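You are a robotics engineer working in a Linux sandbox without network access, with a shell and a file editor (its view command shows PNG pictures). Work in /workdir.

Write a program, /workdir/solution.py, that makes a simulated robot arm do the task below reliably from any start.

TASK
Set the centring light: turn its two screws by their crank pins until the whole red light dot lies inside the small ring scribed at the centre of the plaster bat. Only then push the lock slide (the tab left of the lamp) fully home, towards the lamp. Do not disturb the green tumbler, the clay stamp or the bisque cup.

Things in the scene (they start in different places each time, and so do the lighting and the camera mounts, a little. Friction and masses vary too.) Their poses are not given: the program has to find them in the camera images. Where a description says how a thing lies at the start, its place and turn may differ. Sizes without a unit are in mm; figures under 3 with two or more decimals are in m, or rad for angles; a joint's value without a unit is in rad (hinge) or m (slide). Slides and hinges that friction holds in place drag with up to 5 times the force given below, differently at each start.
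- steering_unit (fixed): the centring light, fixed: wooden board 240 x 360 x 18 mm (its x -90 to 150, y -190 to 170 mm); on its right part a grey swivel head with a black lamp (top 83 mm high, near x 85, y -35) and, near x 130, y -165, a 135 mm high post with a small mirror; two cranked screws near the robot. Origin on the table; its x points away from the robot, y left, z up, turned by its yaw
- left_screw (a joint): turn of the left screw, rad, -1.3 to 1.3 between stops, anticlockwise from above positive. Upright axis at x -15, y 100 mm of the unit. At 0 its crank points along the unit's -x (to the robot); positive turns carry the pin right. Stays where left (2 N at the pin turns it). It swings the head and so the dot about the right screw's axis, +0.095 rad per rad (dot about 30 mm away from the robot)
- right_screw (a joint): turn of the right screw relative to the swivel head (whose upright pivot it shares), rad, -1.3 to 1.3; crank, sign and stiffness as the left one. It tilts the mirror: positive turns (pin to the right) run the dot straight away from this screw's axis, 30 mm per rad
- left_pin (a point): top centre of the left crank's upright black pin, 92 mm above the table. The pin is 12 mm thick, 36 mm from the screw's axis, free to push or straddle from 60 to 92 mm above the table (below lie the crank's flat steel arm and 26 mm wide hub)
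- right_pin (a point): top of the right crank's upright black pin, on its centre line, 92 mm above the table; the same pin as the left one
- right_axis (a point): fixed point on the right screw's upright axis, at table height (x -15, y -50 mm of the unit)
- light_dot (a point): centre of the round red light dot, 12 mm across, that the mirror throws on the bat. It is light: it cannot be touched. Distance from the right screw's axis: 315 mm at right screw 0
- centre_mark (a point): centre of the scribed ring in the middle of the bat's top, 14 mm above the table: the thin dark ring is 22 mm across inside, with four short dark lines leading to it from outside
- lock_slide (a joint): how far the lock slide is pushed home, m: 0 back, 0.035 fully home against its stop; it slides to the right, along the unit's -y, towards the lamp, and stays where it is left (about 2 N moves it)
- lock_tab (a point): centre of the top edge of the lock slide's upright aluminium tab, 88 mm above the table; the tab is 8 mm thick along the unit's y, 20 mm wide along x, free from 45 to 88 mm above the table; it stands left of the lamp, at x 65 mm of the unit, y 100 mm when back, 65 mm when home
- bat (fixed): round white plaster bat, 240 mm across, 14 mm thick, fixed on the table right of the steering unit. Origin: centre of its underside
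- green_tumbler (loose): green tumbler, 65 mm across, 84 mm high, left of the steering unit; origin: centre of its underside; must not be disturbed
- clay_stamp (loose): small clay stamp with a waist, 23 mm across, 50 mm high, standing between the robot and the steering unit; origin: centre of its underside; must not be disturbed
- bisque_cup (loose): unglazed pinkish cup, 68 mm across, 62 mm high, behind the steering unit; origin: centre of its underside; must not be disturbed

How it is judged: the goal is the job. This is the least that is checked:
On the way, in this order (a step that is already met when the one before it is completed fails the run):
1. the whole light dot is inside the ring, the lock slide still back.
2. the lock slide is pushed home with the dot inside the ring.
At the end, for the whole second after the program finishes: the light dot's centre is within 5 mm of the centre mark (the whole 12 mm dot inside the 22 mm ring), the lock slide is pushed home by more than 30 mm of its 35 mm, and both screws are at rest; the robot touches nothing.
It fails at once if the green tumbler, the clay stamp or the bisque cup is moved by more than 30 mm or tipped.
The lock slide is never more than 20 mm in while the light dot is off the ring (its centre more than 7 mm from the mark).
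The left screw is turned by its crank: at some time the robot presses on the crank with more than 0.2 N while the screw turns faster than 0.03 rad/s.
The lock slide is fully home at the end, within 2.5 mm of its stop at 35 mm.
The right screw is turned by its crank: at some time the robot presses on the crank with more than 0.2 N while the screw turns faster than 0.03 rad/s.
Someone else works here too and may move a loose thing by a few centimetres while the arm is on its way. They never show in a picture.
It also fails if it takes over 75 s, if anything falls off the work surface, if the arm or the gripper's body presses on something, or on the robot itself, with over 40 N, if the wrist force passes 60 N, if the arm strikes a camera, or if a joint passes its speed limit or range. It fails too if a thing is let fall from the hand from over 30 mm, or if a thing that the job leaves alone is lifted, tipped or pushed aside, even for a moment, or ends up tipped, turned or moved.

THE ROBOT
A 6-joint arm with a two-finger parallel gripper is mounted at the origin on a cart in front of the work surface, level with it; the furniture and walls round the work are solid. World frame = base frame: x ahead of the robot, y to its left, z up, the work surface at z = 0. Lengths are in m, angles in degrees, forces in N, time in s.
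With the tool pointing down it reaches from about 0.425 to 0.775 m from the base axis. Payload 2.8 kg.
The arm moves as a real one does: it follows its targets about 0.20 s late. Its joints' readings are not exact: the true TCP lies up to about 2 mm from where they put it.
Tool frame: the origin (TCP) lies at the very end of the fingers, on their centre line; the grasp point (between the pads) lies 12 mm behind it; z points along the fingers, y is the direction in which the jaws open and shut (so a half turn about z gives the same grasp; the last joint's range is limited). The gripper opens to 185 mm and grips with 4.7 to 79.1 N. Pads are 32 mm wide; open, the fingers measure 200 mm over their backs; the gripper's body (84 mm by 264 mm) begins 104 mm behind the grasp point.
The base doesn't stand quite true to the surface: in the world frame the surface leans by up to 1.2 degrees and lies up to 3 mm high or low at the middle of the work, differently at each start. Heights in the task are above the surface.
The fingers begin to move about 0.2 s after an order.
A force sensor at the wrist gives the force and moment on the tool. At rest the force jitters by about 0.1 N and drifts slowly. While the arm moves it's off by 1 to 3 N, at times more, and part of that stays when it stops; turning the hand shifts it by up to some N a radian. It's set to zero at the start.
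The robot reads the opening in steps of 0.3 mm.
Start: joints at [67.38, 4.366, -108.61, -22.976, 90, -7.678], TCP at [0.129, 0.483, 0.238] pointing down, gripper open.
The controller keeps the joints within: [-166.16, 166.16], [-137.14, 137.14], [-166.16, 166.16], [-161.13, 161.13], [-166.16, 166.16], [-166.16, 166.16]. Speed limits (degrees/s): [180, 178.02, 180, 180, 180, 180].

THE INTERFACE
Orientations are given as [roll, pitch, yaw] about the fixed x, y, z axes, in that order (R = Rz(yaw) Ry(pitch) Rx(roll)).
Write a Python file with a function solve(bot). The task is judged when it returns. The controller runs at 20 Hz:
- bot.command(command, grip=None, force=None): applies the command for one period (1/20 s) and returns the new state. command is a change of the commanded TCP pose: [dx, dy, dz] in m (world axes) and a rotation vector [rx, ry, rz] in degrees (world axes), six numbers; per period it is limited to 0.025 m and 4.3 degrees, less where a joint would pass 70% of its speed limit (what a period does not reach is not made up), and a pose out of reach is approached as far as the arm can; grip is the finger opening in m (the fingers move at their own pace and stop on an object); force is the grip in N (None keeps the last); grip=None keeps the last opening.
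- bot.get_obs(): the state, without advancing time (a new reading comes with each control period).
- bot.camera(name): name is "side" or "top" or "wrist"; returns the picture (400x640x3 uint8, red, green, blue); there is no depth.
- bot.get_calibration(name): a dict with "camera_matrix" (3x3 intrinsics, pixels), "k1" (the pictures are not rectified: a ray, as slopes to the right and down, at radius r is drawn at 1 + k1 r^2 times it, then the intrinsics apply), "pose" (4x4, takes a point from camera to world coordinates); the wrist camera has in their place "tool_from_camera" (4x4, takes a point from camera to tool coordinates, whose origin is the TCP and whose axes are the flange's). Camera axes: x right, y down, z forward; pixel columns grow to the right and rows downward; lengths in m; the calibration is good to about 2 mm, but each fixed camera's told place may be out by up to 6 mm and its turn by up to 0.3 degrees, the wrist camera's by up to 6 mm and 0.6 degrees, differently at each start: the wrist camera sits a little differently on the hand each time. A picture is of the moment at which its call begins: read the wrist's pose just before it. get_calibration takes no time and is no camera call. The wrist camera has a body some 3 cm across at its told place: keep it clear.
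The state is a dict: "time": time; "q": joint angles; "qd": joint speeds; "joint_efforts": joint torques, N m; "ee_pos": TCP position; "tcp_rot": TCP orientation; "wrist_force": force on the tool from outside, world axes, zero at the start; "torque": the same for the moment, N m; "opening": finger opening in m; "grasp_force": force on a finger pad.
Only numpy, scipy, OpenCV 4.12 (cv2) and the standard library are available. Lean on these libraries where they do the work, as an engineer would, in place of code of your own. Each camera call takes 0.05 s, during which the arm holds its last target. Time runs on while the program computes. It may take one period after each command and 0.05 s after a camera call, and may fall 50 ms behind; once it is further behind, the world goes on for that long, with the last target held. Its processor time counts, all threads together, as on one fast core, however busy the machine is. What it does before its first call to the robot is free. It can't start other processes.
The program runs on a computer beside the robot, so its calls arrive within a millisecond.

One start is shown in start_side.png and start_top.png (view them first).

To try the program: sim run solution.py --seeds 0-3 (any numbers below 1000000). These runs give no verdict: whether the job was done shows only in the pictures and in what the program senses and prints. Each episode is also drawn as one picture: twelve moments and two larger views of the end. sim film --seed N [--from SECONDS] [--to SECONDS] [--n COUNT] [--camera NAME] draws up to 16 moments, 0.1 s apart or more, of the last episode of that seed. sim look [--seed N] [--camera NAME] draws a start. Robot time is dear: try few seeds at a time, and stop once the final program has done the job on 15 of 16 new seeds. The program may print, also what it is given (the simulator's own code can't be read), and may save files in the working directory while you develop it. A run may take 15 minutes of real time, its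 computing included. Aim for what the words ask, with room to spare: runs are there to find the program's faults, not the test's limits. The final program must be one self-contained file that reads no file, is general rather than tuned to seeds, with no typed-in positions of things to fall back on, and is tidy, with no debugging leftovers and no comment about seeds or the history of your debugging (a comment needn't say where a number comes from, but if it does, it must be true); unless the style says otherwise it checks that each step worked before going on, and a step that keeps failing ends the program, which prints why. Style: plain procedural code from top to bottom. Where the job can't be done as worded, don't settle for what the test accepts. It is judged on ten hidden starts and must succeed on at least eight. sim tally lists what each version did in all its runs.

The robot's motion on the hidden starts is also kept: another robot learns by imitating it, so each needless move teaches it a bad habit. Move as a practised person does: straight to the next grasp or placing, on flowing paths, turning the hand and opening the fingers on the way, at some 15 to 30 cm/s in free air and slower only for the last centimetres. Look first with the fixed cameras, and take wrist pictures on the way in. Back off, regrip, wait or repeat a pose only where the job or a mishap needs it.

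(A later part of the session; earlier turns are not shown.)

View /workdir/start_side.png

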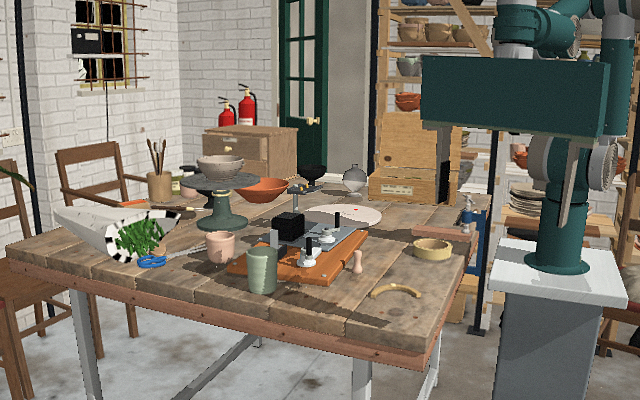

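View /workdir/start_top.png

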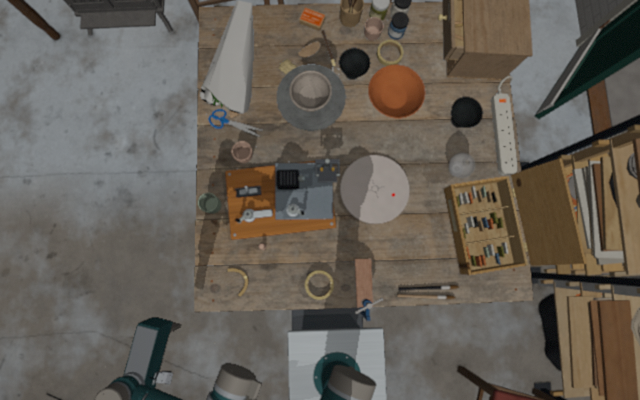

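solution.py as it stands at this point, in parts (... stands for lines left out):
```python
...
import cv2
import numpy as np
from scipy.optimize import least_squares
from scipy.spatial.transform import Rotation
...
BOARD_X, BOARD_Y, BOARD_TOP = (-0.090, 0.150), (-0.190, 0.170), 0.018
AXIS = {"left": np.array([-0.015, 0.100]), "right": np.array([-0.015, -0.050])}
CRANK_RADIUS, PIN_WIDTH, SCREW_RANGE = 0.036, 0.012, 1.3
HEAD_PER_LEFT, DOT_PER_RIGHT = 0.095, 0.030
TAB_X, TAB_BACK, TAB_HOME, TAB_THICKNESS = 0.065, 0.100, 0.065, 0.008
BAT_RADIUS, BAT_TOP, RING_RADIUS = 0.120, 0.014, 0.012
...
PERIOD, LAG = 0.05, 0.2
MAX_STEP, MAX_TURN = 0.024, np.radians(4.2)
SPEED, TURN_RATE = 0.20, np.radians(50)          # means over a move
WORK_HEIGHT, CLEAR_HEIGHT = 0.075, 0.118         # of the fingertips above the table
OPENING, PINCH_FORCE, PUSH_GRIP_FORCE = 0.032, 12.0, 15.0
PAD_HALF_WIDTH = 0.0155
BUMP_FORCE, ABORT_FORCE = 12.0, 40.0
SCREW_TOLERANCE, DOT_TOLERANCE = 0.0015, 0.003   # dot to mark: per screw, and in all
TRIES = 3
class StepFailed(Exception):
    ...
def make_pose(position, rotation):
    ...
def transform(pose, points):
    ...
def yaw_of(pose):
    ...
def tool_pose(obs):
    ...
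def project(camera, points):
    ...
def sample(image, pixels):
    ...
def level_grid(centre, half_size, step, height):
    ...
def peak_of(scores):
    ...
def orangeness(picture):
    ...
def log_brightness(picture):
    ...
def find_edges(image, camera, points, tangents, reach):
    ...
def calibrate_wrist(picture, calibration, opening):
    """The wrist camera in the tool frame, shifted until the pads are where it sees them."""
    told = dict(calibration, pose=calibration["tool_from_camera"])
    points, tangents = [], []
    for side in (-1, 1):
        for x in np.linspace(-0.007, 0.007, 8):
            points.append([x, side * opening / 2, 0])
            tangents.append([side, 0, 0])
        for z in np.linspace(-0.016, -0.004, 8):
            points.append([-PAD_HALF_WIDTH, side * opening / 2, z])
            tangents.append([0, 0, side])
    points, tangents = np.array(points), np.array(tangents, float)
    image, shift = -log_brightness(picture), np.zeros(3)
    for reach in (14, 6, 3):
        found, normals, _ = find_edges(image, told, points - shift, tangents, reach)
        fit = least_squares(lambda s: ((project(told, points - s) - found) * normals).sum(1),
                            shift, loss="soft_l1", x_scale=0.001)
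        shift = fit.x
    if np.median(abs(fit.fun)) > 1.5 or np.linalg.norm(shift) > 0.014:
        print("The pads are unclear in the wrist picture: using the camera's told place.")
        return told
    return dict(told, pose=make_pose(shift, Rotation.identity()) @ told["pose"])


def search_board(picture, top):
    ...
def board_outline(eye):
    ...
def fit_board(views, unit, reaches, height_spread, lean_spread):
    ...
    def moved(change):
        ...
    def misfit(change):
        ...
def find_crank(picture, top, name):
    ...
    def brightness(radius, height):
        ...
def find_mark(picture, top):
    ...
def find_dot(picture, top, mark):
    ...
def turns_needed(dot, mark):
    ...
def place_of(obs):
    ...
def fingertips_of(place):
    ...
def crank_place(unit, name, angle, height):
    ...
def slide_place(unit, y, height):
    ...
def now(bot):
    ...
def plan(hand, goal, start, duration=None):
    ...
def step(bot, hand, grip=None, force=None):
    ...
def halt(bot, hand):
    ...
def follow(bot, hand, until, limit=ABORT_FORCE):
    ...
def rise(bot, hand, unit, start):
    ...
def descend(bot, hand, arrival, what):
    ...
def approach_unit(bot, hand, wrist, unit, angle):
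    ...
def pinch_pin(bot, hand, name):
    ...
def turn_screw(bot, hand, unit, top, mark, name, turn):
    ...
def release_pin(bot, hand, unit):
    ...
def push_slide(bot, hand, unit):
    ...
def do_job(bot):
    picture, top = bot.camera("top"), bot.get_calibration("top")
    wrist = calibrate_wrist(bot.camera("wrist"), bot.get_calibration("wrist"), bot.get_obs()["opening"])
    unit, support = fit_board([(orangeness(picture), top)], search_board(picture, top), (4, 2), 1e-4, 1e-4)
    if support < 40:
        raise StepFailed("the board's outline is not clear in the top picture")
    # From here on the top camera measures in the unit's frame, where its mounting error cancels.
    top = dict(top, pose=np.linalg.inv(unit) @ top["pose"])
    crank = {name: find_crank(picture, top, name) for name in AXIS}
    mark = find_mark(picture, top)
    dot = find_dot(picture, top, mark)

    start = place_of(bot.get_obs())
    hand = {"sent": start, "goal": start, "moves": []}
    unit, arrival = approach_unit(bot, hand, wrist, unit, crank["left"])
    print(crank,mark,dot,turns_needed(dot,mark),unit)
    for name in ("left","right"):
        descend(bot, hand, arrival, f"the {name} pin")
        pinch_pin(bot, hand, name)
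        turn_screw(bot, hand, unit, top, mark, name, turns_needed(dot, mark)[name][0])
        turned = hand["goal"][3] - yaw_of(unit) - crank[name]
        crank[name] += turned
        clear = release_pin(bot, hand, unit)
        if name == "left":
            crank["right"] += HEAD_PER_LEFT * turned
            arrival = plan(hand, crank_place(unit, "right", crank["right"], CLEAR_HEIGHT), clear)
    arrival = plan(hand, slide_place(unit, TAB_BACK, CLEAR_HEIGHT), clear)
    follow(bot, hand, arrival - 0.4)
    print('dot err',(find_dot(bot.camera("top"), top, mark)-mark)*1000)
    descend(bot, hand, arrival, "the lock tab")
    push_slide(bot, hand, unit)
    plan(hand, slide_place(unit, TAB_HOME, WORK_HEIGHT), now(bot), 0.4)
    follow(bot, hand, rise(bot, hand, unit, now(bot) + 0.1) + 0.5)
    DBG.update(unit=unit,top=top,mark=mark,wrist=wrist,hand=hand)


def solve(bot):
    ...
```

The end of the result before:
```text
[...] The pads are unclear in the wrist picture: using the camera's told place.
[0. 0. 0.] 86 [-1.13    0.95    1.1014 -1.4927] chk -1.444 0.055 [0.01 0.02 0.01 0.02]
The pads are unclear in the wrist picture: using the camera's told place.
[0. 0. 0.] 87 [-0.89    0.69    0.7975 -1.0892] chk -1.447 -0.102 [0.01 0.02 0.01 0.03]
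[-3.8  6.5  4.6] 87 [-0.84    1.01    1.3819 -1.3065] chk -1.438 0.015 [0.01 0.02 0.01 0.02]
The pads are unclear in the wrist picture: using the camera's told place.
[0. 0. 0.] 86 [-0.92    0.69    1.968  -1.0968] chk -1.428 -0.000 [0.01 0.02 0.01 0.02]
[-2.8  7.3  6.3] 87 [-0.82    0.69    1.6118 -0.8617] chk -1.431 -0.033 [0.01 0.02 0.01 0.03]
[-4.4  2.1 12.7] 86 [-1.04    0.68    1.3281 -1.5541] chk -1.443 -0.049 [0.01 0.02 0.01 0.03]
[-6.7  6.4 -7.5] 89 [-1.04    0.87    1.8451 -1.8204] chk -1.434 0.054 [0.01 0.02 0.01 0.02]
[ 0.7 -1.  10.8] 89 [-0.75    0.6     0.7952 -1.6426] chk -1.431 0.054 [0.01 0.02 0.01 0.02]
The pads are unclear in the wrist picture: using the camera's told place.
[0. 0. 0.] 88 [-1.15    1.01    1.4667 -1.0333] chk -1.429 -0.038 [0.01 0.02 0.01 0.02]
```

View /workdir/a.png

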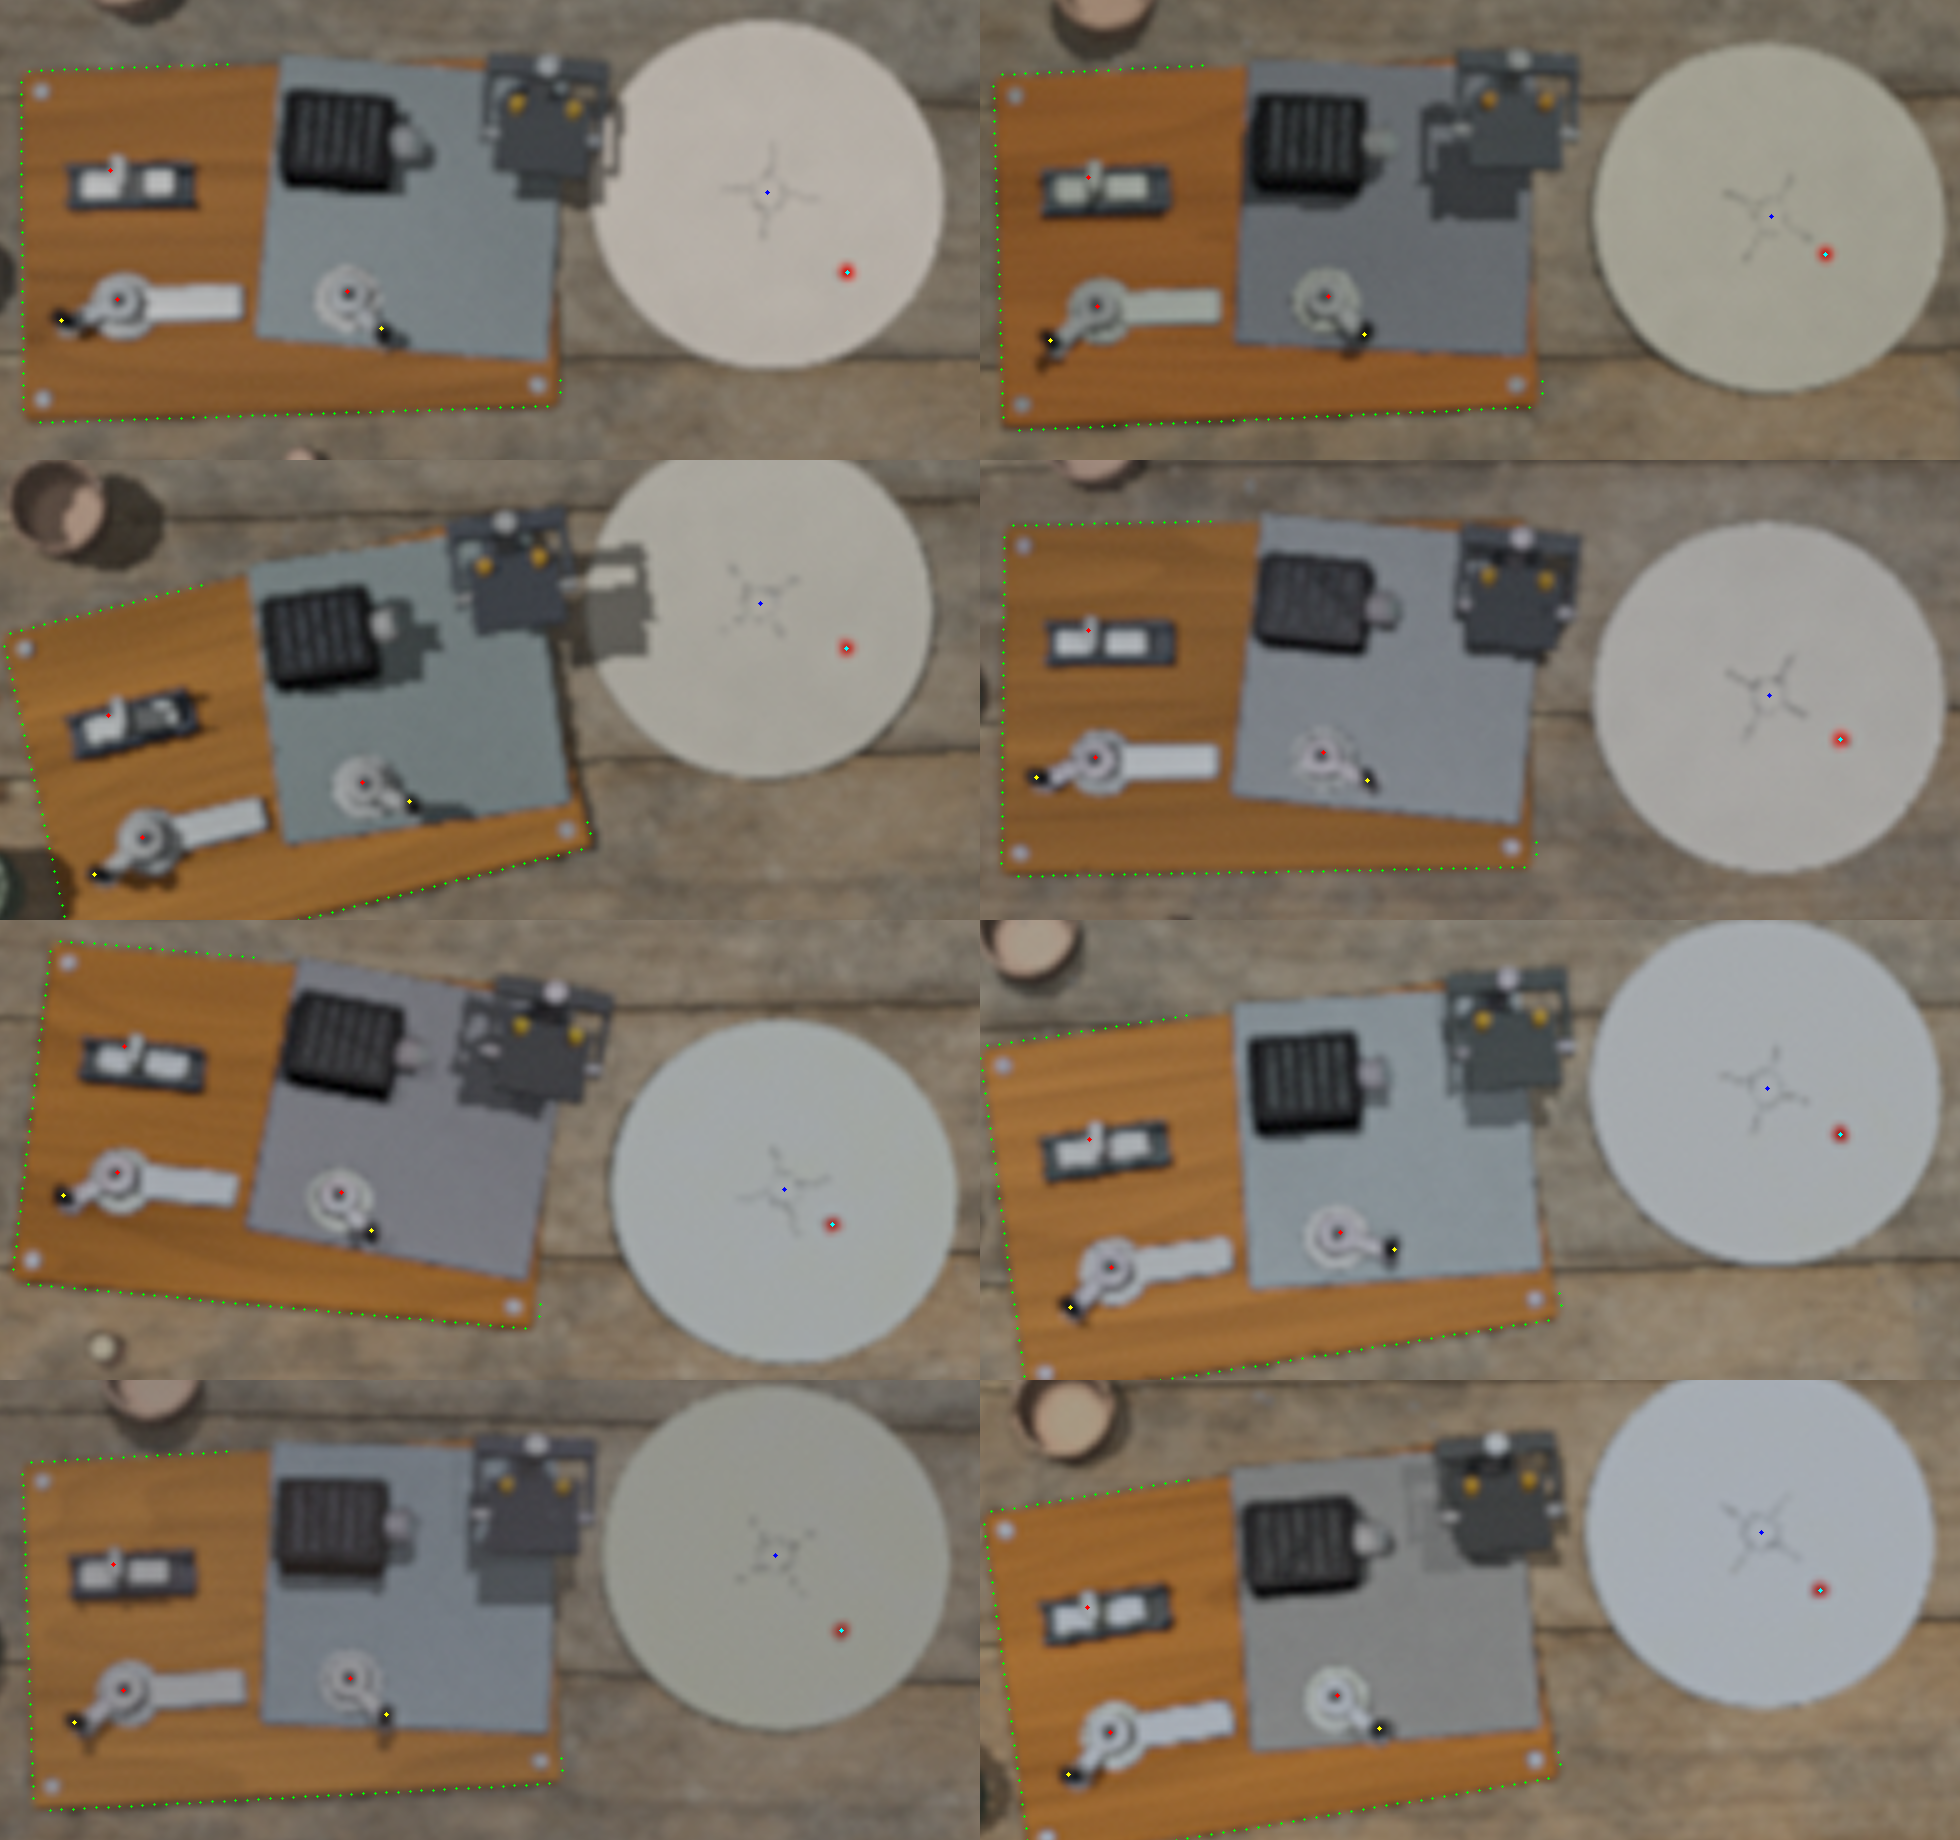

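```bash
cd /workdir; sed -i 's/tangents.append(\[side, 0, 0\])/tangents.append([-side, 0, 0])/; s/tangents.append(\[0, 0, side\])/tangents.append([0, 0, -side])/; s/slide_place(unit, TAB_BACK, CLEAR/slide_place(unit, TAB_BACK-.005, CLEAR/' solution.py; python3 t1.py | cut -c1-50
cat > harness.py <<'E'

import pickle as _pk, time as _tm
DBG={}
class _Rec:
    def __init__(s,b): s.b=b; s.log=[]; s.pics=[]
    def get_obs(s): return s.b.get_obs()
    def get_calibration(s,n): return s.b.get_calibration(n)
    def camera(s,n):
        o=s.b.get_obs(); im=s.b.camera(n); s.pics.append((n,o,im)); return im
    def command(s,c,grip=None,force=None):
        o=s.b.command(c,grip=grip,force=force); s.log.append((list(c),grip,o)); return o
_solve=solve
def solve(bot):
    r=_Rec(bot); _solve(r)
    o=bot.get_obs(); tend=o['time']; extra=[]
    print('end %.2f'%tend)
    if EXTRA:
        yaw=np.radians(o['tcp_rot'][2]); ex=np.array([np.cos(yaw),np.sin(yaw),0]); ey=np.array([-np.sin(yaw),np.cos(yaw),0])
        for d,n in ((-.07*ex+.01*ey,12),(np.array([0,0,.07]),10),(-.36*ey-.06*ex,30)):
            for k in range(n): bot.command(list(d/n)+[0,0,0])
            for k in range(8): bot.command([0]*6)
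            extra.append((bot.get_obs(),bot.camera('wrist')))
    _pk.dump(dict(log=r.log,pics=r.pics,extra=extra,dbg=DBG,cal={n:bot.get_calibration(n) for n in('top','wrist')}),open('d/r_%d.pkl'%(_tm.time()*1000),'wb'))
E
cat > mk.sh <<'E'
(cat solution.py harness.py; echo "EXTRA=${1:-1}") > dev.py
E
sh mk.sh; sim run dev.py --seeds 0-1
cat > plot.py <<'E'
import pickle,glob,sys,numpy as np
f=sorted(glob.glob('d/r_*.pkl'))[int(sys.argv[1])]
D=pickle.load(open(f,'rb'))
t0,t1=float(sys.argv[2]),float(sys.argv[3]);k=int(sys.argv[4])
for c,g,o in D['log'][::k]:
    if t0<=o['time']<=t1:
        y=np.radians(o['tcp_rot'][2]);F=o['wrist_force']
        print('%.2f'%o['time'],(o['ee_pos']*1000).round(1),'%.1f'%o['tcp_rot'][2],'c',(np.array(c[:3])*1000).round(1),'F %.1f %.1f %.1f'%(F[0]*np.cos(y)+F[1]*np.sin(y),-F[0]*np.sin(y)+F[1]*np.cos(y),F[2]),'op %.1f gf %.1f'%(o['opening']*1000,o['grasp_force']))
E
python3 plot.py -2 0 30 2
```

```text
[ 3.2 -0.9  4.1] 87 [-1.1     0.65    2.0694 -1.45
[2.5 4.7 2.8] 89 [-0.86    0.64    0.9966 -1.0785]
[ 3.8 -0.7  1. ] 88 [-1.01    0.87    1.6518 -1.46
[-0.2  0.6  5. ] 86 [-1.13    0.95    1.1014 -1.49
[-4.9 -1.   0. ] 87 [-0.89    0.69    0.7975 -1.08
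[-1.4  0.3 -2.4] 87 [-0.84    1.01    1.3819 -1.30
[ 0.2 -1.3  6.7] 86 [-0.92    0.69    1.968  -1.09
[1.  2.1 3.3] 87 [-0.82    0.69    1.6118 -0.8617]
[0.4 1.6 3.8] 86 [-1.04    0.68    1.3281 -1.5541]
[-0.5 -2.1  3.3] 89 [-1.04    0.87    1.8451 -1.82
[ 4.3 -2.1 -0.3] 89 [-0.75    0.6     0.7952 -1.64
[ 3.   4.5 -0.6] 88 [-1.15    1.01    1.4667 -1.03
seed 0: ran (20.31 s, 0.06 s of it while the program computed)
  peaks (forces smoothed over 0.04 s; joint_speed as a share of its limit): {'wrist_N': 24.86, 'joint_speed': 0.45}
  printed:
    {'left': np.float64(-1.1099999999999997), 'right': np.float64(0.6500000000000019)} [ 0.049   -0.33725] [-0.00725436 -0.3876872 ] {'left': (np.float64(2.066194481985951), np.float64(0.05776638865272457)), 'right': (-1.4494230314827348, 0.04348269094448204)} [[ 9.99281272e-01 -3.78685012e-02 -1.70781471e-03  5.82407110e-01]
     [ 3.78601429e-02  9.99272059e-01 -4.68635443e-03  1.71445194e-01]
     [ 1.88403674e-03  4.61832811e-03  9.99987561e-01 -6.47997855e-04]
     [ 0.00000000e+00  0.00000000e+00  0.00000000e+00  1.00000000e+00]]
    dot err [-0.0167189   0.90280709]
    end 15.06
seed 1: ran (10.47 s, 0.07 s of it while the program computed)
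  peaks (forces smoothed over 0.04 s; joint_speed as a share of its limit): {'wrist_N': 27.15, 'joint_speed': 0.46}
  printed:
    {'left': np.float64(-0.8599999999999994), 'right': np.float64(0.6400000000000017)} [ 0.0305 -0.3515] [ 0.00358678 -0.38683817] {'left': (np.float64(0.9963961056733736), np.float64(0.028862429248884647)), 'right': (-1.0812224305444005, 0.03243667291633201)} [[ 9.99728062e-01 -2.32906596e-02 -1.16032825e-03  5.85092329e-01]
     [ 2.33046071e-02  9.99630812e-01  1.39690974e-02  1.35430706e-01]
     [ 8.34550381e-04 -1.39923396e-02  9.99901754e-01 -3.62131074e-04]
     [ 0.00000000e+00  0.00000000e+00  0.00000000e+00  1.00000000e+00]]
    Stopped: the hand bumped into something on its way to the right pin.
    end 5.22
seed 0 drawn, picture: /workdir/pics/film_16_0.png
seed 1 drawn, picture: /workdir/pics/film_16_1.png
2 run
0.22 [128.7 482.6 237.7] 75.1 c [ 0.3 -0.2 -0.1] F 0.0 -0.0 0.1 op 184.7 gf 0.0
0.32 [128.7 482.6 237.7] 75.1 c [ 1.4 -1.  -0.5] F 0.0 0.0 0.0 op 184.7 gf 0.0
0.42 [129.2 482.5 238.1] 74.8 c [ 2.5 -1.8 -0.8] F 0.6 0.5 0.4 op 180.6 gf 0.0
0.52 [132.  481.  237.9] 73.8 c [ 3.5 -2.5 -1.2] F 0.5 1.0 0.6 op 164.1 gf 0.0
0.62 [136.9 477.3 236. ] 72.1 c [ 4.5 -3.2 -1.5] F 0.2 1.0 -0.1 op 145.7 gf 0.0
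0.72 [143.9 472.3 233.4] 69.7 c [ 5.5 -3.8 -1.9] F -0.1 0.4 -0.7 op 127.0 gf 0.0
0.82 [153.  466.1 230.4] 66.6 c [ 6.5 -4.3 -2.2] F -0.0 1.0 -0.3 op 108.3 gf 0.0
0.92 [163.8 458.8 226.8] 62.9 c [ 7.3 -4.8 -2.4] F -0.7 1.3 -0.3 op 89.2 gf 0.0
1.02 [176.3 450.5 222.7] 58.6 c [ 8.2 -5.1 -2.7] F -1.2 0.6 0.5 op 70.5 gf 0.0
1.12 [190.7 441.3 218. ] 53.8 c [ 8.9 -5.4 -2.9] F -1.8 1.3 -0.2 op 51.8 gf 0.0
1.22 [206.7 431.4 213.2] 48.4 c [ 9.6 -5.5 -3.1] F -1.5 1.2 -0.4 op 35.6 gf 0.0
1.32 [224.4 421.2 209.4] 42.6 c [10.2 -5.6 -3.2] F -2.1 0.9 1.2 op 32.4 gf 0.0
1.42 [243.3 410.4 204. ] 36.4 c [10.7 -5.7 -3.3] F -1.9 0.6 0.1 op 32.1 gf 0.0
1.52 [263.5 399.3 197.6] 29.9 c [11.1 -5.7 -3.3] F -3.0 0.4 0.3 op 32.1 gf 0.0
1.62 [284.6 388.  191.1] 23.3 c [11.4 -5.6 -3.4] F -3.5 2.4 -1.0 op 32.1 gf 0.0
1.72 [306.6 376.7 184.5] 16.5 c [11.6 -5.5 -3.3] F -4.0 0.6 0.2 op 32.1 gf 0.0
1.82 [327.6 364.1 175.9] 9.6 c [11.6 -5.4 -3.2] F -3.6 1.2 0.6 op 32.1 gf 0.0
1.92 [349.2 352.1 167.8] 2.9 c [11.4 -5.2 -3.1] F -4.3 0.3 0.5 op 32.1 gf 0.0
2.02 [372.2 341.4 161.5] -3.8 c [11. -5. -3.] F -4.9 -0.1 -0.3 op 32.1 gf 0.0
2.12 [394.8 331.  155.4] -10.2 c [10.5 -4.8 -2.8] F -5.3 0.1 -0.4 op 32.1 gf 0.0
2.27 [424.8 317.  147. ] -18.5 c [13.8 -6.3 -3.6] F -5.0 -0.5 0.5 op 32.1 gf 0.0
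2.37 [444.8 308.1 142.1] -24.1 c [ 8.4 -3.8 -2.2] F -5.2 -0.4 0.6 op 32.1 gf 0.0
2.52 [474.1 294.8 134.4] -31.8 c [14.3 -6.6 -3.6] F -4.7 -1.1 0.8 op 32.1 gf 0.0
2.62 [489.4 287.6 130.4] -35.9 c [ 6.2 -3.1 -1.6] F -5.6 -1.3 1.1 op 32.1 gf 0.0
2.72 [505.4 280.7 127. ] -39.7 c [ 5.1 -2.6 -1.3] F -4.8 -2.2 0.4 op 32.1 gf 0.0
2.82 [519.2 274.5 124.1] -42.8 c [ 3.4 -1.8 -1.6] F -5.5 -2.5 0.7 op 32.1 gf 0.0
2.92 [530.3 269.6 121.4] -45.2 c [ 1.3 -0.7 -3.7] F -5.4 -2.7 0.1 op 32.1 gf 0.0
3.02 [536.9 266.  116.2] -46.7 c [ 0.  -0.  -5.2] F -5.3 -2.4 -0.2 op 32.1 gf 0.0
3.12 [540.8 264.6 108.8] -47.4 c [ 0.   0.  -5.6] F -5.2 -2.6 -0.0 op 32.1 gf 0.0
3.22 [545.  265.1 101.6] -47.7 c [ 0.   0.  -4.5] F -5.4 -1.5 0.6 op 32.1 gf 0.0
3.32 [545.  264.8  90.9] -47.8 c [ 0.   0.  -2.2] F -6.0 -2.4 -0.4 op 32.1 gf 0.0
3.42 [543.7 264.2  81.2] -47.9 c [ 0.  0. -0.] F -5.6 -2.0 -0.3 op 32.1 gf 0.0
3.52 [543.3 264.   76.2] -47.9 c [0. 0. 0.] F -6.2 -2.7 -0.6 op 27.8 gf 0.0
3.62 [543.6 264.1  75.1] -47.9 c [0. 0. 0.] F -7.9 -5.5 1.3 op 11.5 gf 4.3
3.72 [543.8 264.2  75.1] -47.9 c [-0.1 -0.1  0. ] F -9.7 -6.0 4.4 op 11.5 gf 12.0
3.82 [543.8 264.2  75. ] -47.9 c [-0.6 -0.6  0. ] F -10.1 -5.7 5.3 op 11.5 gf 12.0
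3.92 [543.8 264.1  74.9] -46.8 c [-1.  -1.1  0. ] F -9.3 -3.8 7.1 op 11.5 gf 12.0
4.02 [543.5 263.7  74.7] -44.2 c [-1.2 -1.5  0. ] F -10.5 -2.5 14.3 op 11.9 gf 12.0
4.12 [542.1 262.2  74.7] -40.0 c [-1.2 -2.   0. ] F -10.8 -1.5 15.5 op 11.9 gf 12.0
4.22 [539.8 259.7  74.7] -34.3 c [-1.  -2.3  0. ] F -11.8 -1.1 15.7 op 11.9 gf 12.0
4.32 [537.5 256.5  74.8] -27.5 c [-0.6 -2.4  0. ] F -12.9 0.2 16.5 op 11.5 gf 12.0
4.42 [535.3 252.7  74.7] -20.1 c [-0.3 -2.2  0. ] F -15.0 1.4 18.6 op 11.5 gf 12.0
4.57 [533.1 247.2  74.6] -10.2 c [ 0.  -2.6  0. ] F -17.1 3.5 20.4 op 11.5 gf 12.0
4.67 [532.3 243.6  74.5] -3.6 c [ 0.4 -2.6  0. ] F -18.3 4.8 20.5 op 11.5 gf 12.0
4.77 [531.8 239.   74.1] 3.9 c [ 0.4 -1.3  0. ] F -19.1 6.3 21.0 op 11.5 gf 12.0
4.87 [532.  234.2  73.7] 10.8 c [0. 0. 0.] F -18.9 6.7 20.8 op 11.9 gf 12.0
4.97 [532.4 231.1  73.4] 14.8 c [0. 0. 0.] F -19.0 5.7 20.6 op 11.9 gf 12.0
5.12 [532.7 229.4  73.3] 17.1 c [0. 0. 0.] F -19.4 6.3 21.7 op 11.5 gf 15.1
5.22 [532.7 229.1  73.3] 17.5 c [-0.7  3.6  0. ] F -19.2 6.4 21.5 op 11.5 gf 15.0
```

```bash
cd /workdir; python3 plot.py -1 3.3 11.5 3;python3 plot.py -1 11.5 16 1
```

View /workdir/pics/film_16_0.png

```text
3.31 [546.8 302.9  86.9] -61.4 c [ 0.   0.  -0.7] F 10.1 -2.9 -0.8 op 32.1 gf 0.0
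3.46 [546.  302.4  77.7] -61.4 c [0. 0. 0.] F 9.3 -3.0 -0.4 op 27.8 gf 0.0
3.61 [546.6 302.7  76.7] -61.4 c [0. 0. 0.] F 6.5 -3.7 1.2 op 11.9 gf 11.8
3.76 [546.7 302.8  76.7] -61.4 c [-0.4 -0.2  0. ] F 6.0 -4.4 3.2 op 11.9 gf 12.0
3.91 [546.6 302.8  76.6] -60.4 c [-0.7 -0.5  0. ] F 5.0 -3.8 8.7 op 11.9 gf 12.0
4.06 [546.  302.5  76.2] -57.4 c [-1.  -0.8  0. ] F 6.4 -3.9 16.1 op 11.9 gf 12.0
4.21 [543.4 301.   76.2] -52.3 c [-1.2 -1.2  0. ] F 4.7 -3.9 16.3 op 11.9 gf 12.0
4.36 [539.9 298.5  76.2] -45.3 c [-1.2 -1.6  0. ] F 2.4 -3.8 15.6 op 11.9 gf 12.0
4.51 [536.  294.9  76.1] -36.6 c [-1. -2.  0.] F 0.1 -3.2 16.3 op 11.9 gf 12.0
4.66 [532.3 290.3  76. ] -26.6 c [-0.6 -2.3  0. ] F -2.8 -2.8 17.8 op 11.9 gf 12.0
4.81 [529.1 284.6  75.8] -15.5 c [-0.1 -2.5  0. ] F -6.9 -1.3 19.0 op 11.9 gf 12.0
4.96 [527.1 277.9  75.3] -4.0 c [ 0.4 -2.4  0. ] F -9.7 1.1 19.6 op 11.9 gf 12.0
5.11 [526.5 270.2  74.4] 7.6 c [ 0.8 -2.1  0. ] F -12.2 1.6 18.0 op 11.9 gf 12.0
5.26 [527.6 262.5  73.6] 18.8 c [ 1.  -1.8  0. ] F -13.0 1.3 18.3 op 11.9 gf 12.0
5.41 [530.  255.5  73.1] 29.1 c [ 1.1 -1.3  0. ] F -14.9 3.4 15.2 op 11.9 gf 12.0
5.56 [532.7 249.8  73.1] 38.2 c [ 1.  -0.9  0. ] F -4.2 2.7 6.7 op 11.9 gf 12.0
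5.76 [535.9 245.3  73.2] 47.5 c [ 0.9 -0.6  0. ] F 0.5 1.4 -1.4 op 11.9 gf 12.0
5.91 [538.7 242.4  73.1] 53.5 c [ 0.5 -0.3  0. ] F -3.5 3.6 2.2 op 11.9 gf 12.0
6.06 [540.8 240.6  73.1] 57.5 c [0. 0. 0.] F -4.3 4.5 2.8 op 11.9 gf 12.0
6.26 [541.6 239.9  73. ] 59.2 c [0. 0. 0.] F -4.7 4.9 2.8 op 11.5 gf 15.0
6.41 [541.7 239.8  73. ] 59.4 c [0.  0.  1.3] F -4.3 4.7 2.7 op 11.5 gf 15.0
6.56 [542.9 239.1  74.1] 59.5 c [0. 0. 7.] F -0.1 -1.3 -1.2 op 29.0 gf 0.0
6.71 [543.5 239.   86.4] 59.5 c [ 0.  -3.   5.7] F 0.9 -1.8 -0.0 op 31.8 gf 0.0
6.86 [545.4 235.7 106.1] 59.3 c [ 0.1 -8.2 -0. ] F 1.2 -1.3 1.3 op 32.1 gf 0.0
7.01 [549.  220.5 118.6] 58.4 c [  0.1 -11.5  -0.1] F 1.5 -1.4 1.9 op 32.1 gf 0.0
7.16 [546.1 190.9 117.5] 56.7 c [  0.1 -12.   -0.1] F 1.7 -0.8 0.7 op 32.1 gf 0.0
7.31 [546.2 156.9 117.5] 54.7 c [ 0.1 -9.6 -0. ] F 0.9 -1.8 0.2 op 32.1 gf 0.0
7.46 [546.4 125.1 117.5] 52.8 c [ 0.  -4.9 -2.2] F 0.7 -1.6 0.3 op 32.1 gf 0.0
7.61 [547.2 103.1 115.8] 51.4 c [ 0.   0.  -5.2] F -0.2 -2.5 -0.3 op 32.1 gf 0.0
7.76 [548.   95.1 107.5] 51.0 c [ 0.   0.  -5.2] F 0.6 -2.0 1.0 op 32.1 gf 0.0
7.91 [546.9  93.3  91.5] 50.9 c [ 0.   0.  -2.1] F 1.1 -1.6 0.3 op 32.1 gf 0.0
8.06 [546.3  93.   79.9] 50.9 c [0. 0. 0.] F 0.9 -2.0 -0.8 op 32.1 gf 0.0
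8.21 [546.6  92.8  76.3] 50.9 c [0. 0. 0.] F -1.9 -4.5 1.9 op 11.5 gf 4.5
8.36 [547.   92.5  76.2] 50.9 c [-0.3  0.2  0. ] F -5.3 0.8 7.8 op 11.9 gf 12.0
8.51 [547.   92.5  76.2] 50.2 c [-0.7  0.7  0. ] F -3.8 -0.3 7.8 op 11.9 gf 12.0
8.66 [546.6  92.6  76. ] 46.8 c [-1.1  1.2  0. ] F -0.0 -1.5 10.4 op 11.9 gf 12.0
8.81 [545.   94.1  75.8] 40.8 c [-1.1  1.8  0. ] F -2.1 -3.0 15.9 op 11.9 gf 12.0
8.96 [542.   97.7  75.8] 32.3 c [-0.9  2.2  0. ] F -5.1 -4.9 18.3 op 11.9 gf 12.0
9.11 [539.  102.7  75.7] 22.0 c [-0.4  2.4  0. ] F -8.2 -7.2 21.2 op 11.9 gf 12.0
9.26 [536.6 109.2  75.4] 10.7 c [0.1 2.4 0. ] F -7.6 -9.3 20.8 op 11.9 gf 12.1
9.41 [535.3 116.3  75.5] -0.7 c [0.5 2.  0. ] F 7.6 -9.4 10.4 op 11.9 gf 12.0
9.61 [535.8 124.5  75.7] -14.2 c [1.  2.4 0. ] F 12.5 -8.0 3.2 op 11.9 gf 12.0
9.76 [537.2 129.3  75.7] -22.5 c [0.7 1.2 0. ] F 10.4 -8.8 5.1 op 11.9 gf 12.0
9.91 [539.1 133.7  75.7] -30.0 c [0.2 0.2 0. ] F 8.7 -9.0 6.9 op 11.9 gf 12.0
10.06 [540.4 136.1  75.8] -34.2 c [0. 0. 0.] F 9.6 -8.3 7.4 op 11.9 gf 12.0
10.26 [540.9 136.7  75.8] -35.7 c [ 0. -0.  0.] F 10.0 -8.9 7.0 op 11.5 gf 15.0
10.41 [540.3 137.2  75.3] -35.8 c [0.  0.  3.7] F 7.9 -4.7 0.3 op 15.9 gf 0.0
10.56 [537.5 139.   75.5] -35.8 c [0.  0.  7.5] F 7.6 -4.5 -1.6 op 30.9 gf 0.0
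10.71 [538.9 140.6  92.2] -35.7 c [2.3 3.1 3.8] F 8.1 -5.1 0.5 op 31.8 gf 0.0
10.86 [543.8 145.6 109.4] -34.3 c [4.7 6.2 0. ] F 7.5 -5.8 0.8 op 32.1 gf 0.0
11.01 [554.4 158.6 118. ] -30.5 c [6.5 8.2 0.1] F 7.2 -5.6 0.8 op 32.1 gf 0.0
11.16 [570.2 178.8 119.4] -24.4 c [7.2 8.8 0.1] F 5.5 -5.0 -0.4 op 32.1 gf 0.0
11.31 [590.  203.3 119.6] -17.1 c [6.7 7.9 0.1] F 6.0 -5.9 0.4 op 32.1 gf 0.0
11.51 [615.1 233.8 119.6] -8.0 c [ 4.1  4.7 -0.1] F 5.0 -5.2 -1.3 op 32.1 gf 0.0
11.56 [621.5 241.1 119.8] -5.9 c [ 3.2  3.6 -1.3] F 4.7 -4.9 0.3 op 32.1 gf 0.0
11.61 [627.5 247.8 119.9] -4.0 c [ 2.2  2.5 -2.7] F 4.8 -4.8 0.4 op 32.1 gf 0.0
11.66 [632.5 253.5 119.7] -2.3 c [ 1.1  1.3 -3.9] F 5.3 -4.8 1.1 op 32.1 gf 0.0
11.71 [636.6 258.2 118.7] -1.0 c [ 0.2  0.2 -4.8] F 4.9 -4.5 0.9 op 32.1 gf 0.0
11.76 [639.7 261.7 116.8] 0.0 c [ 0.   0.  -5.4] F 5.0 -4.6 1.2 op 32.1 gf 0.0
11.81 [641.2 264.  113.5] 0.8 c [ 0.   0.  -5.6] F 4.9 -4.7 1.6 op 32.1 gf 0.0
11.86 [641.2 265.3 108.4] 1.3 c [ 0.   0.  -5.4] F 3.7 -4.9 0.2 op 32.1 gf 0.0
11.91 [641.8 266.3 103.5] 1.6 c [ 0.   0.  -4.9] F 4.3 -4.9 -0.3 op 32.1 gf 0.0
11.96 [643.3 267.2  99.4] 1.8 c [ 0.  0. -4.] F 4.7 -4.9 -0.5 op 32.1 gf 0.0
12.01 [644.8 268.   95.6] 1.9 c [ 0.   0.  -2.9] F 4.6 -5.0 0.1 op 32.1 gf 0.0
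12.06 [645.3 268.3  91.2] 2.0 c [ 0.  -0.3 -1.6] F 4.7 -4.2 -0.0 op 32.1 gf 0.0
12.11 [644.9 268.4  86.5] 2.0 c [ 0.  -0.9 -0.2] F 4.5 -4.8 -0.2 op 32.1 gf 0.0
12.16 [644.3 268.2  82.3] 2.1 c [ 0.1 -1.4 -0. ] F 4.3 -4.6 -1.1 op 32.1 gf 0.0
12.21 [643.8 268.1  79.4] 2.1 c [ 0.1 -1.9 -0. ] F 4.1 -5.0 -0.4 op 32.1 gf 0.0
12.26 [643.5 267.9  77.9] 2.2 c [ 0.1 -2.3 -0. ] F 4.2 -4.3 -0.5 op 32.1 gf 0.0
12.31 [643.2 267.9  77.2] 2.3 c [ 0.1 -2.7 -0. ] F 4.0 -4.4 -0.1 op 32.1 gf 0.0
12.36 [643.1 267.3  76.6] 2.4 c [ 0.1 -3.  -0. ] F 4.3 -3.8 0.0 op 32.1 gf 0.0
12.41 [642.9 265.7  75.7] 2.4 c [ 0.1 -3.2 -0. ] F 3.7 -3.8 0.1 op 32.1 gf 0.0
12.46 [642.8 263.1  74.5] 2.4 c [ 0.1 -3.3 -0. ] F 3.8 -4.0 0.4 op 32.1 gf 0.0
12.51 [642.7 260.   73.3] 2.4 c [ 0.1 -3.3 -0. ] F 4.0 -3.8 -0.7 op 32.1 gf 0.0
12.56 [642.8 256.5  72.9] 2.3 c [ 0.1 -3.2 -0. ] F 4.1 -4.0 -0.4 op 32.1 gf 0.0
12.61 [643.2 253.2  73.2] 2.3 c [ 0.1 -3.  -0. ] F 5.1 -1.9 -2.7 op 32.1 gf 3.3
12.66 [643.  251.4  73.4] 2.3 c [ 0.1 -2.7 -0. ] F 6.9 3.0 -5.7 op 32.1 gf 3.7
12.71 [643.  248.6  73.6] 2.3 c [ 0.1 -2.4 -0. ] F 6.7 2.6 -6.1 op 32.1 gf 3.7
12.76 [643.  245.9  73.6] 2.3 c [ 0.1 -2.  -0. ] F 6.6 2.8 -6.1 op 32.1 gf 3.7
12.81 [643.1 243.1  73.6] 2.3 c [ 0.1 -1.6 -0. ] F 6.7 3.0 -6.4 op 32.1 gf 3.7
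12.86 [643.2 240.6  73.6] 2.3 c [ 0.  -1.1 -0. ] F 6.6 2.5 -6.5 op 32.1 gf 3.7
12.91 [643.3 238.4  73.6] 2.3 c [ 0.  -0.6 -0. ] F 6.7 2.4 -6.5 op 32.1 gf 3.7
12.96 [643.4 236.5  73.6] 2.3 c [ 0.  -0.3 -0. ] F 6.8 2.3 -6.0 op 32.1 gf 3.6
13.01 [643.4 235.1  73.5] 2.3 c [ 0.  -0.4 -0. ] F 6.8 2.1 -6.2 op 32.1 gf 3.6
13.06 [643.4 234.   73.5] 2.3 c [ 0.  -0.4 -0. ] F 6.7 2.4 -6.3 op 32.1 gf 3.6
13.11 [643.5 233.2  73.5] 2.3 c [ 0.  -0.4 -0. ] F 6.7 2.7 -6.4 op 32.1 gf 3.6
13.16 [643.5 232.6  73.5] 2.3 c [ 0.  -0.5 -0. ] F 6.7 2.5 -6.2 op 32.1 gf 3.6
13.21 [643.5 232.1  73.5] 2.3 c [ 0.  -0.5 -0. ] F 6.7 2.4 -6.2 op 32.1 gf 3.6
13.26 [643.5 231.6  73.5] 2.3 c [ 0.  -0.5 -0. ] F 6.7 2.5 -6.4 op 32.1 gf 3.6
13.31 [643.5 231.1  73.5] 2.3 c [ 0.  -0.5 -0. ] F 6.7 2.4 -6.5 op 32.1 gf 3.6
13.36 [643.6 230.6  73.5] 2.3 c [ 0.  -0.5 -0. ] F 6.6 2.5 -6.4 op 32.1 gf 3.6
13.41 [643.6 230.1  73.5] 2.3 c [ 0.  -0.5 -0. ] F 6.6 2.5 -6.4 op 32.1 gf 3.6
13.46 [643.6 229.6  73.4] 2.3 c [ 0.  -0.4 -0. ] F 6.5 2.7 -6.2 op 32.1 gf 3.6
13.51 [643.6 229.2  73.4] 2.3 c [ 0.  -0.4 -0. ] F 6.6 2.8 -6.4 op 32.1 gf 3.6
13.56 [643.6 228.7  73.4] 2.3 c [ 0.  -0.4 -0. ] F 6.5 2.6 -6.4 op 32.1 gf 3.6
13.61 [643.7 228.3  73.5] 2.3 c [ 0.  -0.3 -0. ] F 6.7 2.6 -6.4 op 32.1 gf 3.6
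13.66 [643.7 227.8  73.4] 2.3 c [ 0.  -0.3 -0. ] F 6.7 2.3 -6.4 op 32.1 gf 3.6
13.71 [643.7 227.5  73.4] 2.3 c [ 0.  -0.2 -0. ] F 6.6 2.4 -6.4 op 32.1 gf 3.6
13.76 [643.6 227.1  73.4] 2.3 c [ 0.  -0.2 -0. ] F 6.7 2.5 -6.5 op 32.1 gf 3.6
13.81 [643.7 226.8  73.4] 2.3 c [ 0.  -0.1 -0. ] F 6.5 2.5 -6.4 op 32.1 gf 3.6
13.86 [643.7 226.5  73.4] 2.3 c [ 0.  -0.1 -0. ] F 6.5 2.5 -6.4 op 32.1 gf 3.5
13.91 [643.7 226.3  73.5] 2.3 c [ 0. -0. -0.] F 6.6 2.5 -6.2 op 32.1 gf 3.5
13.96 [643.7 226.1  73.4] 2.3 c [0. 0. 0.] F 6.3 2.5 -6.1 op 32.1 gf 3.5
14.01 [643.7 225.9  73.4] 2.3 c [0. 0. 0.] F 6.5 2.6 -6.3 op 32.1 gf 3.5
14.06 [643.7 225.8  73.4] 2.3 c [0. 0. 0.] F 6.6 2.7 -6.3 op 32.1 gf 3.5
14.11 [643.7 225.8  73.4] 2.3 c [0. 0. 0.] F 6.6 2.6 -6.3 op 32.1 gf 3.5
14.16 [643.7 225.8  73.4] 2.3 c [0. 0. 0.] F 6.7 2.6 -6.3 op 32.1 gf 3.5
14.21 [643.7 225.7  73.4] 2.3 c [0. 0. 0.] F 6.6 2.6 -6.2 op 32.1 gf 3.5
14.26 [643.7 225.7  73.4] 2.3 c [-0.   0.6  0. ] F 6.5 2.5 -6.4 op 32.1 gf 3.5
14.31 [643.7 225.7  73.4] 2.3 c [-0.1  1.7  0. ] F 6.6 2.5 -6.4 op 32.1 gf 3.5
14.36 [643.7 225.8  73.4] 2.3 c [-0.1  2.6  1.3] F 6.5 2.5 -6.4 op 32.1 gf 3.5
14.41 [643.7 225.7  73.4] 2.3 c [-0.1  3.1  3.7] F 6.5 2.6 -6.3 op 32.1 gf 3.5
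14.46 [643.7 225.8  73.4] 2.3 c [-0.1  3.1  5.7] F 6.9 1.5 -6.4 op 32.1 gf 3.3
14.51 [643.3 226.1  73.9] 2.2 c [-0.1  2.6  7. ] F 4.1 -4.8 -0.6 op 32.1 gf 0.0
14.56 [643.  226.8  76.1] 2.1 c [-0.1  1.7  7.5] F 4.1 -5.6 -1.7 op 32.1 gf 0.0
14.61 [643.3 228.8  80.8] 2.0 c [-0.   0.6  7. ] F 4.2 -5.4 -1.1 op 32.1 gf 0.0
14.66 [644.2 231.3  87.3] 2.0 c [0.  0.  5.7] F 3.8 -4.7 -0.5 op 32.1 gf 0.0
14.71 [645.  233.6  94.5] 2.1 c [0.  0.  3.7] F 4.2 -4.4 0.3 op 32.1 gf 0.0
14.76 [645.5 235.1 101.4] 2.1 c [0.  0.  1.3] F 4.1 -4.4 0.7 op 32.1 gf 0.0
14.81 [645.8 236.1 107.3] 2.1 c [0. 0. 0.] F 4.5 -4.2 1.4 op 32.1 gf 0.0
14.86 [645.9 236.7 111.8] 2.1 c [0. 0. 0.] F 3.8 -5.0 0.6 op 32.1 gf 0.0
14.91 [646.  237.2 114.9] 2.1 c [0. 0. 0.] F 3.9 -5.0 0.6 op 32.1 gf 0.0
14.96 [645.8 237.6 116.6] 2.1 c [0. 0. 0.] F 4.1 -4.7 0.8 op 32.1 gf 0.0
15.01 [645.4 237.8 117.2] 2.1 c [0. 0. 0.] F 3.9 -4.8 0.2 op 32.1 gf 0.0
15.06 [645.1 238.1 117.3] 2.1 c [0. 0. 0.] F 4.1 -4.6 0.2 op 32.1 gf 0.0
```

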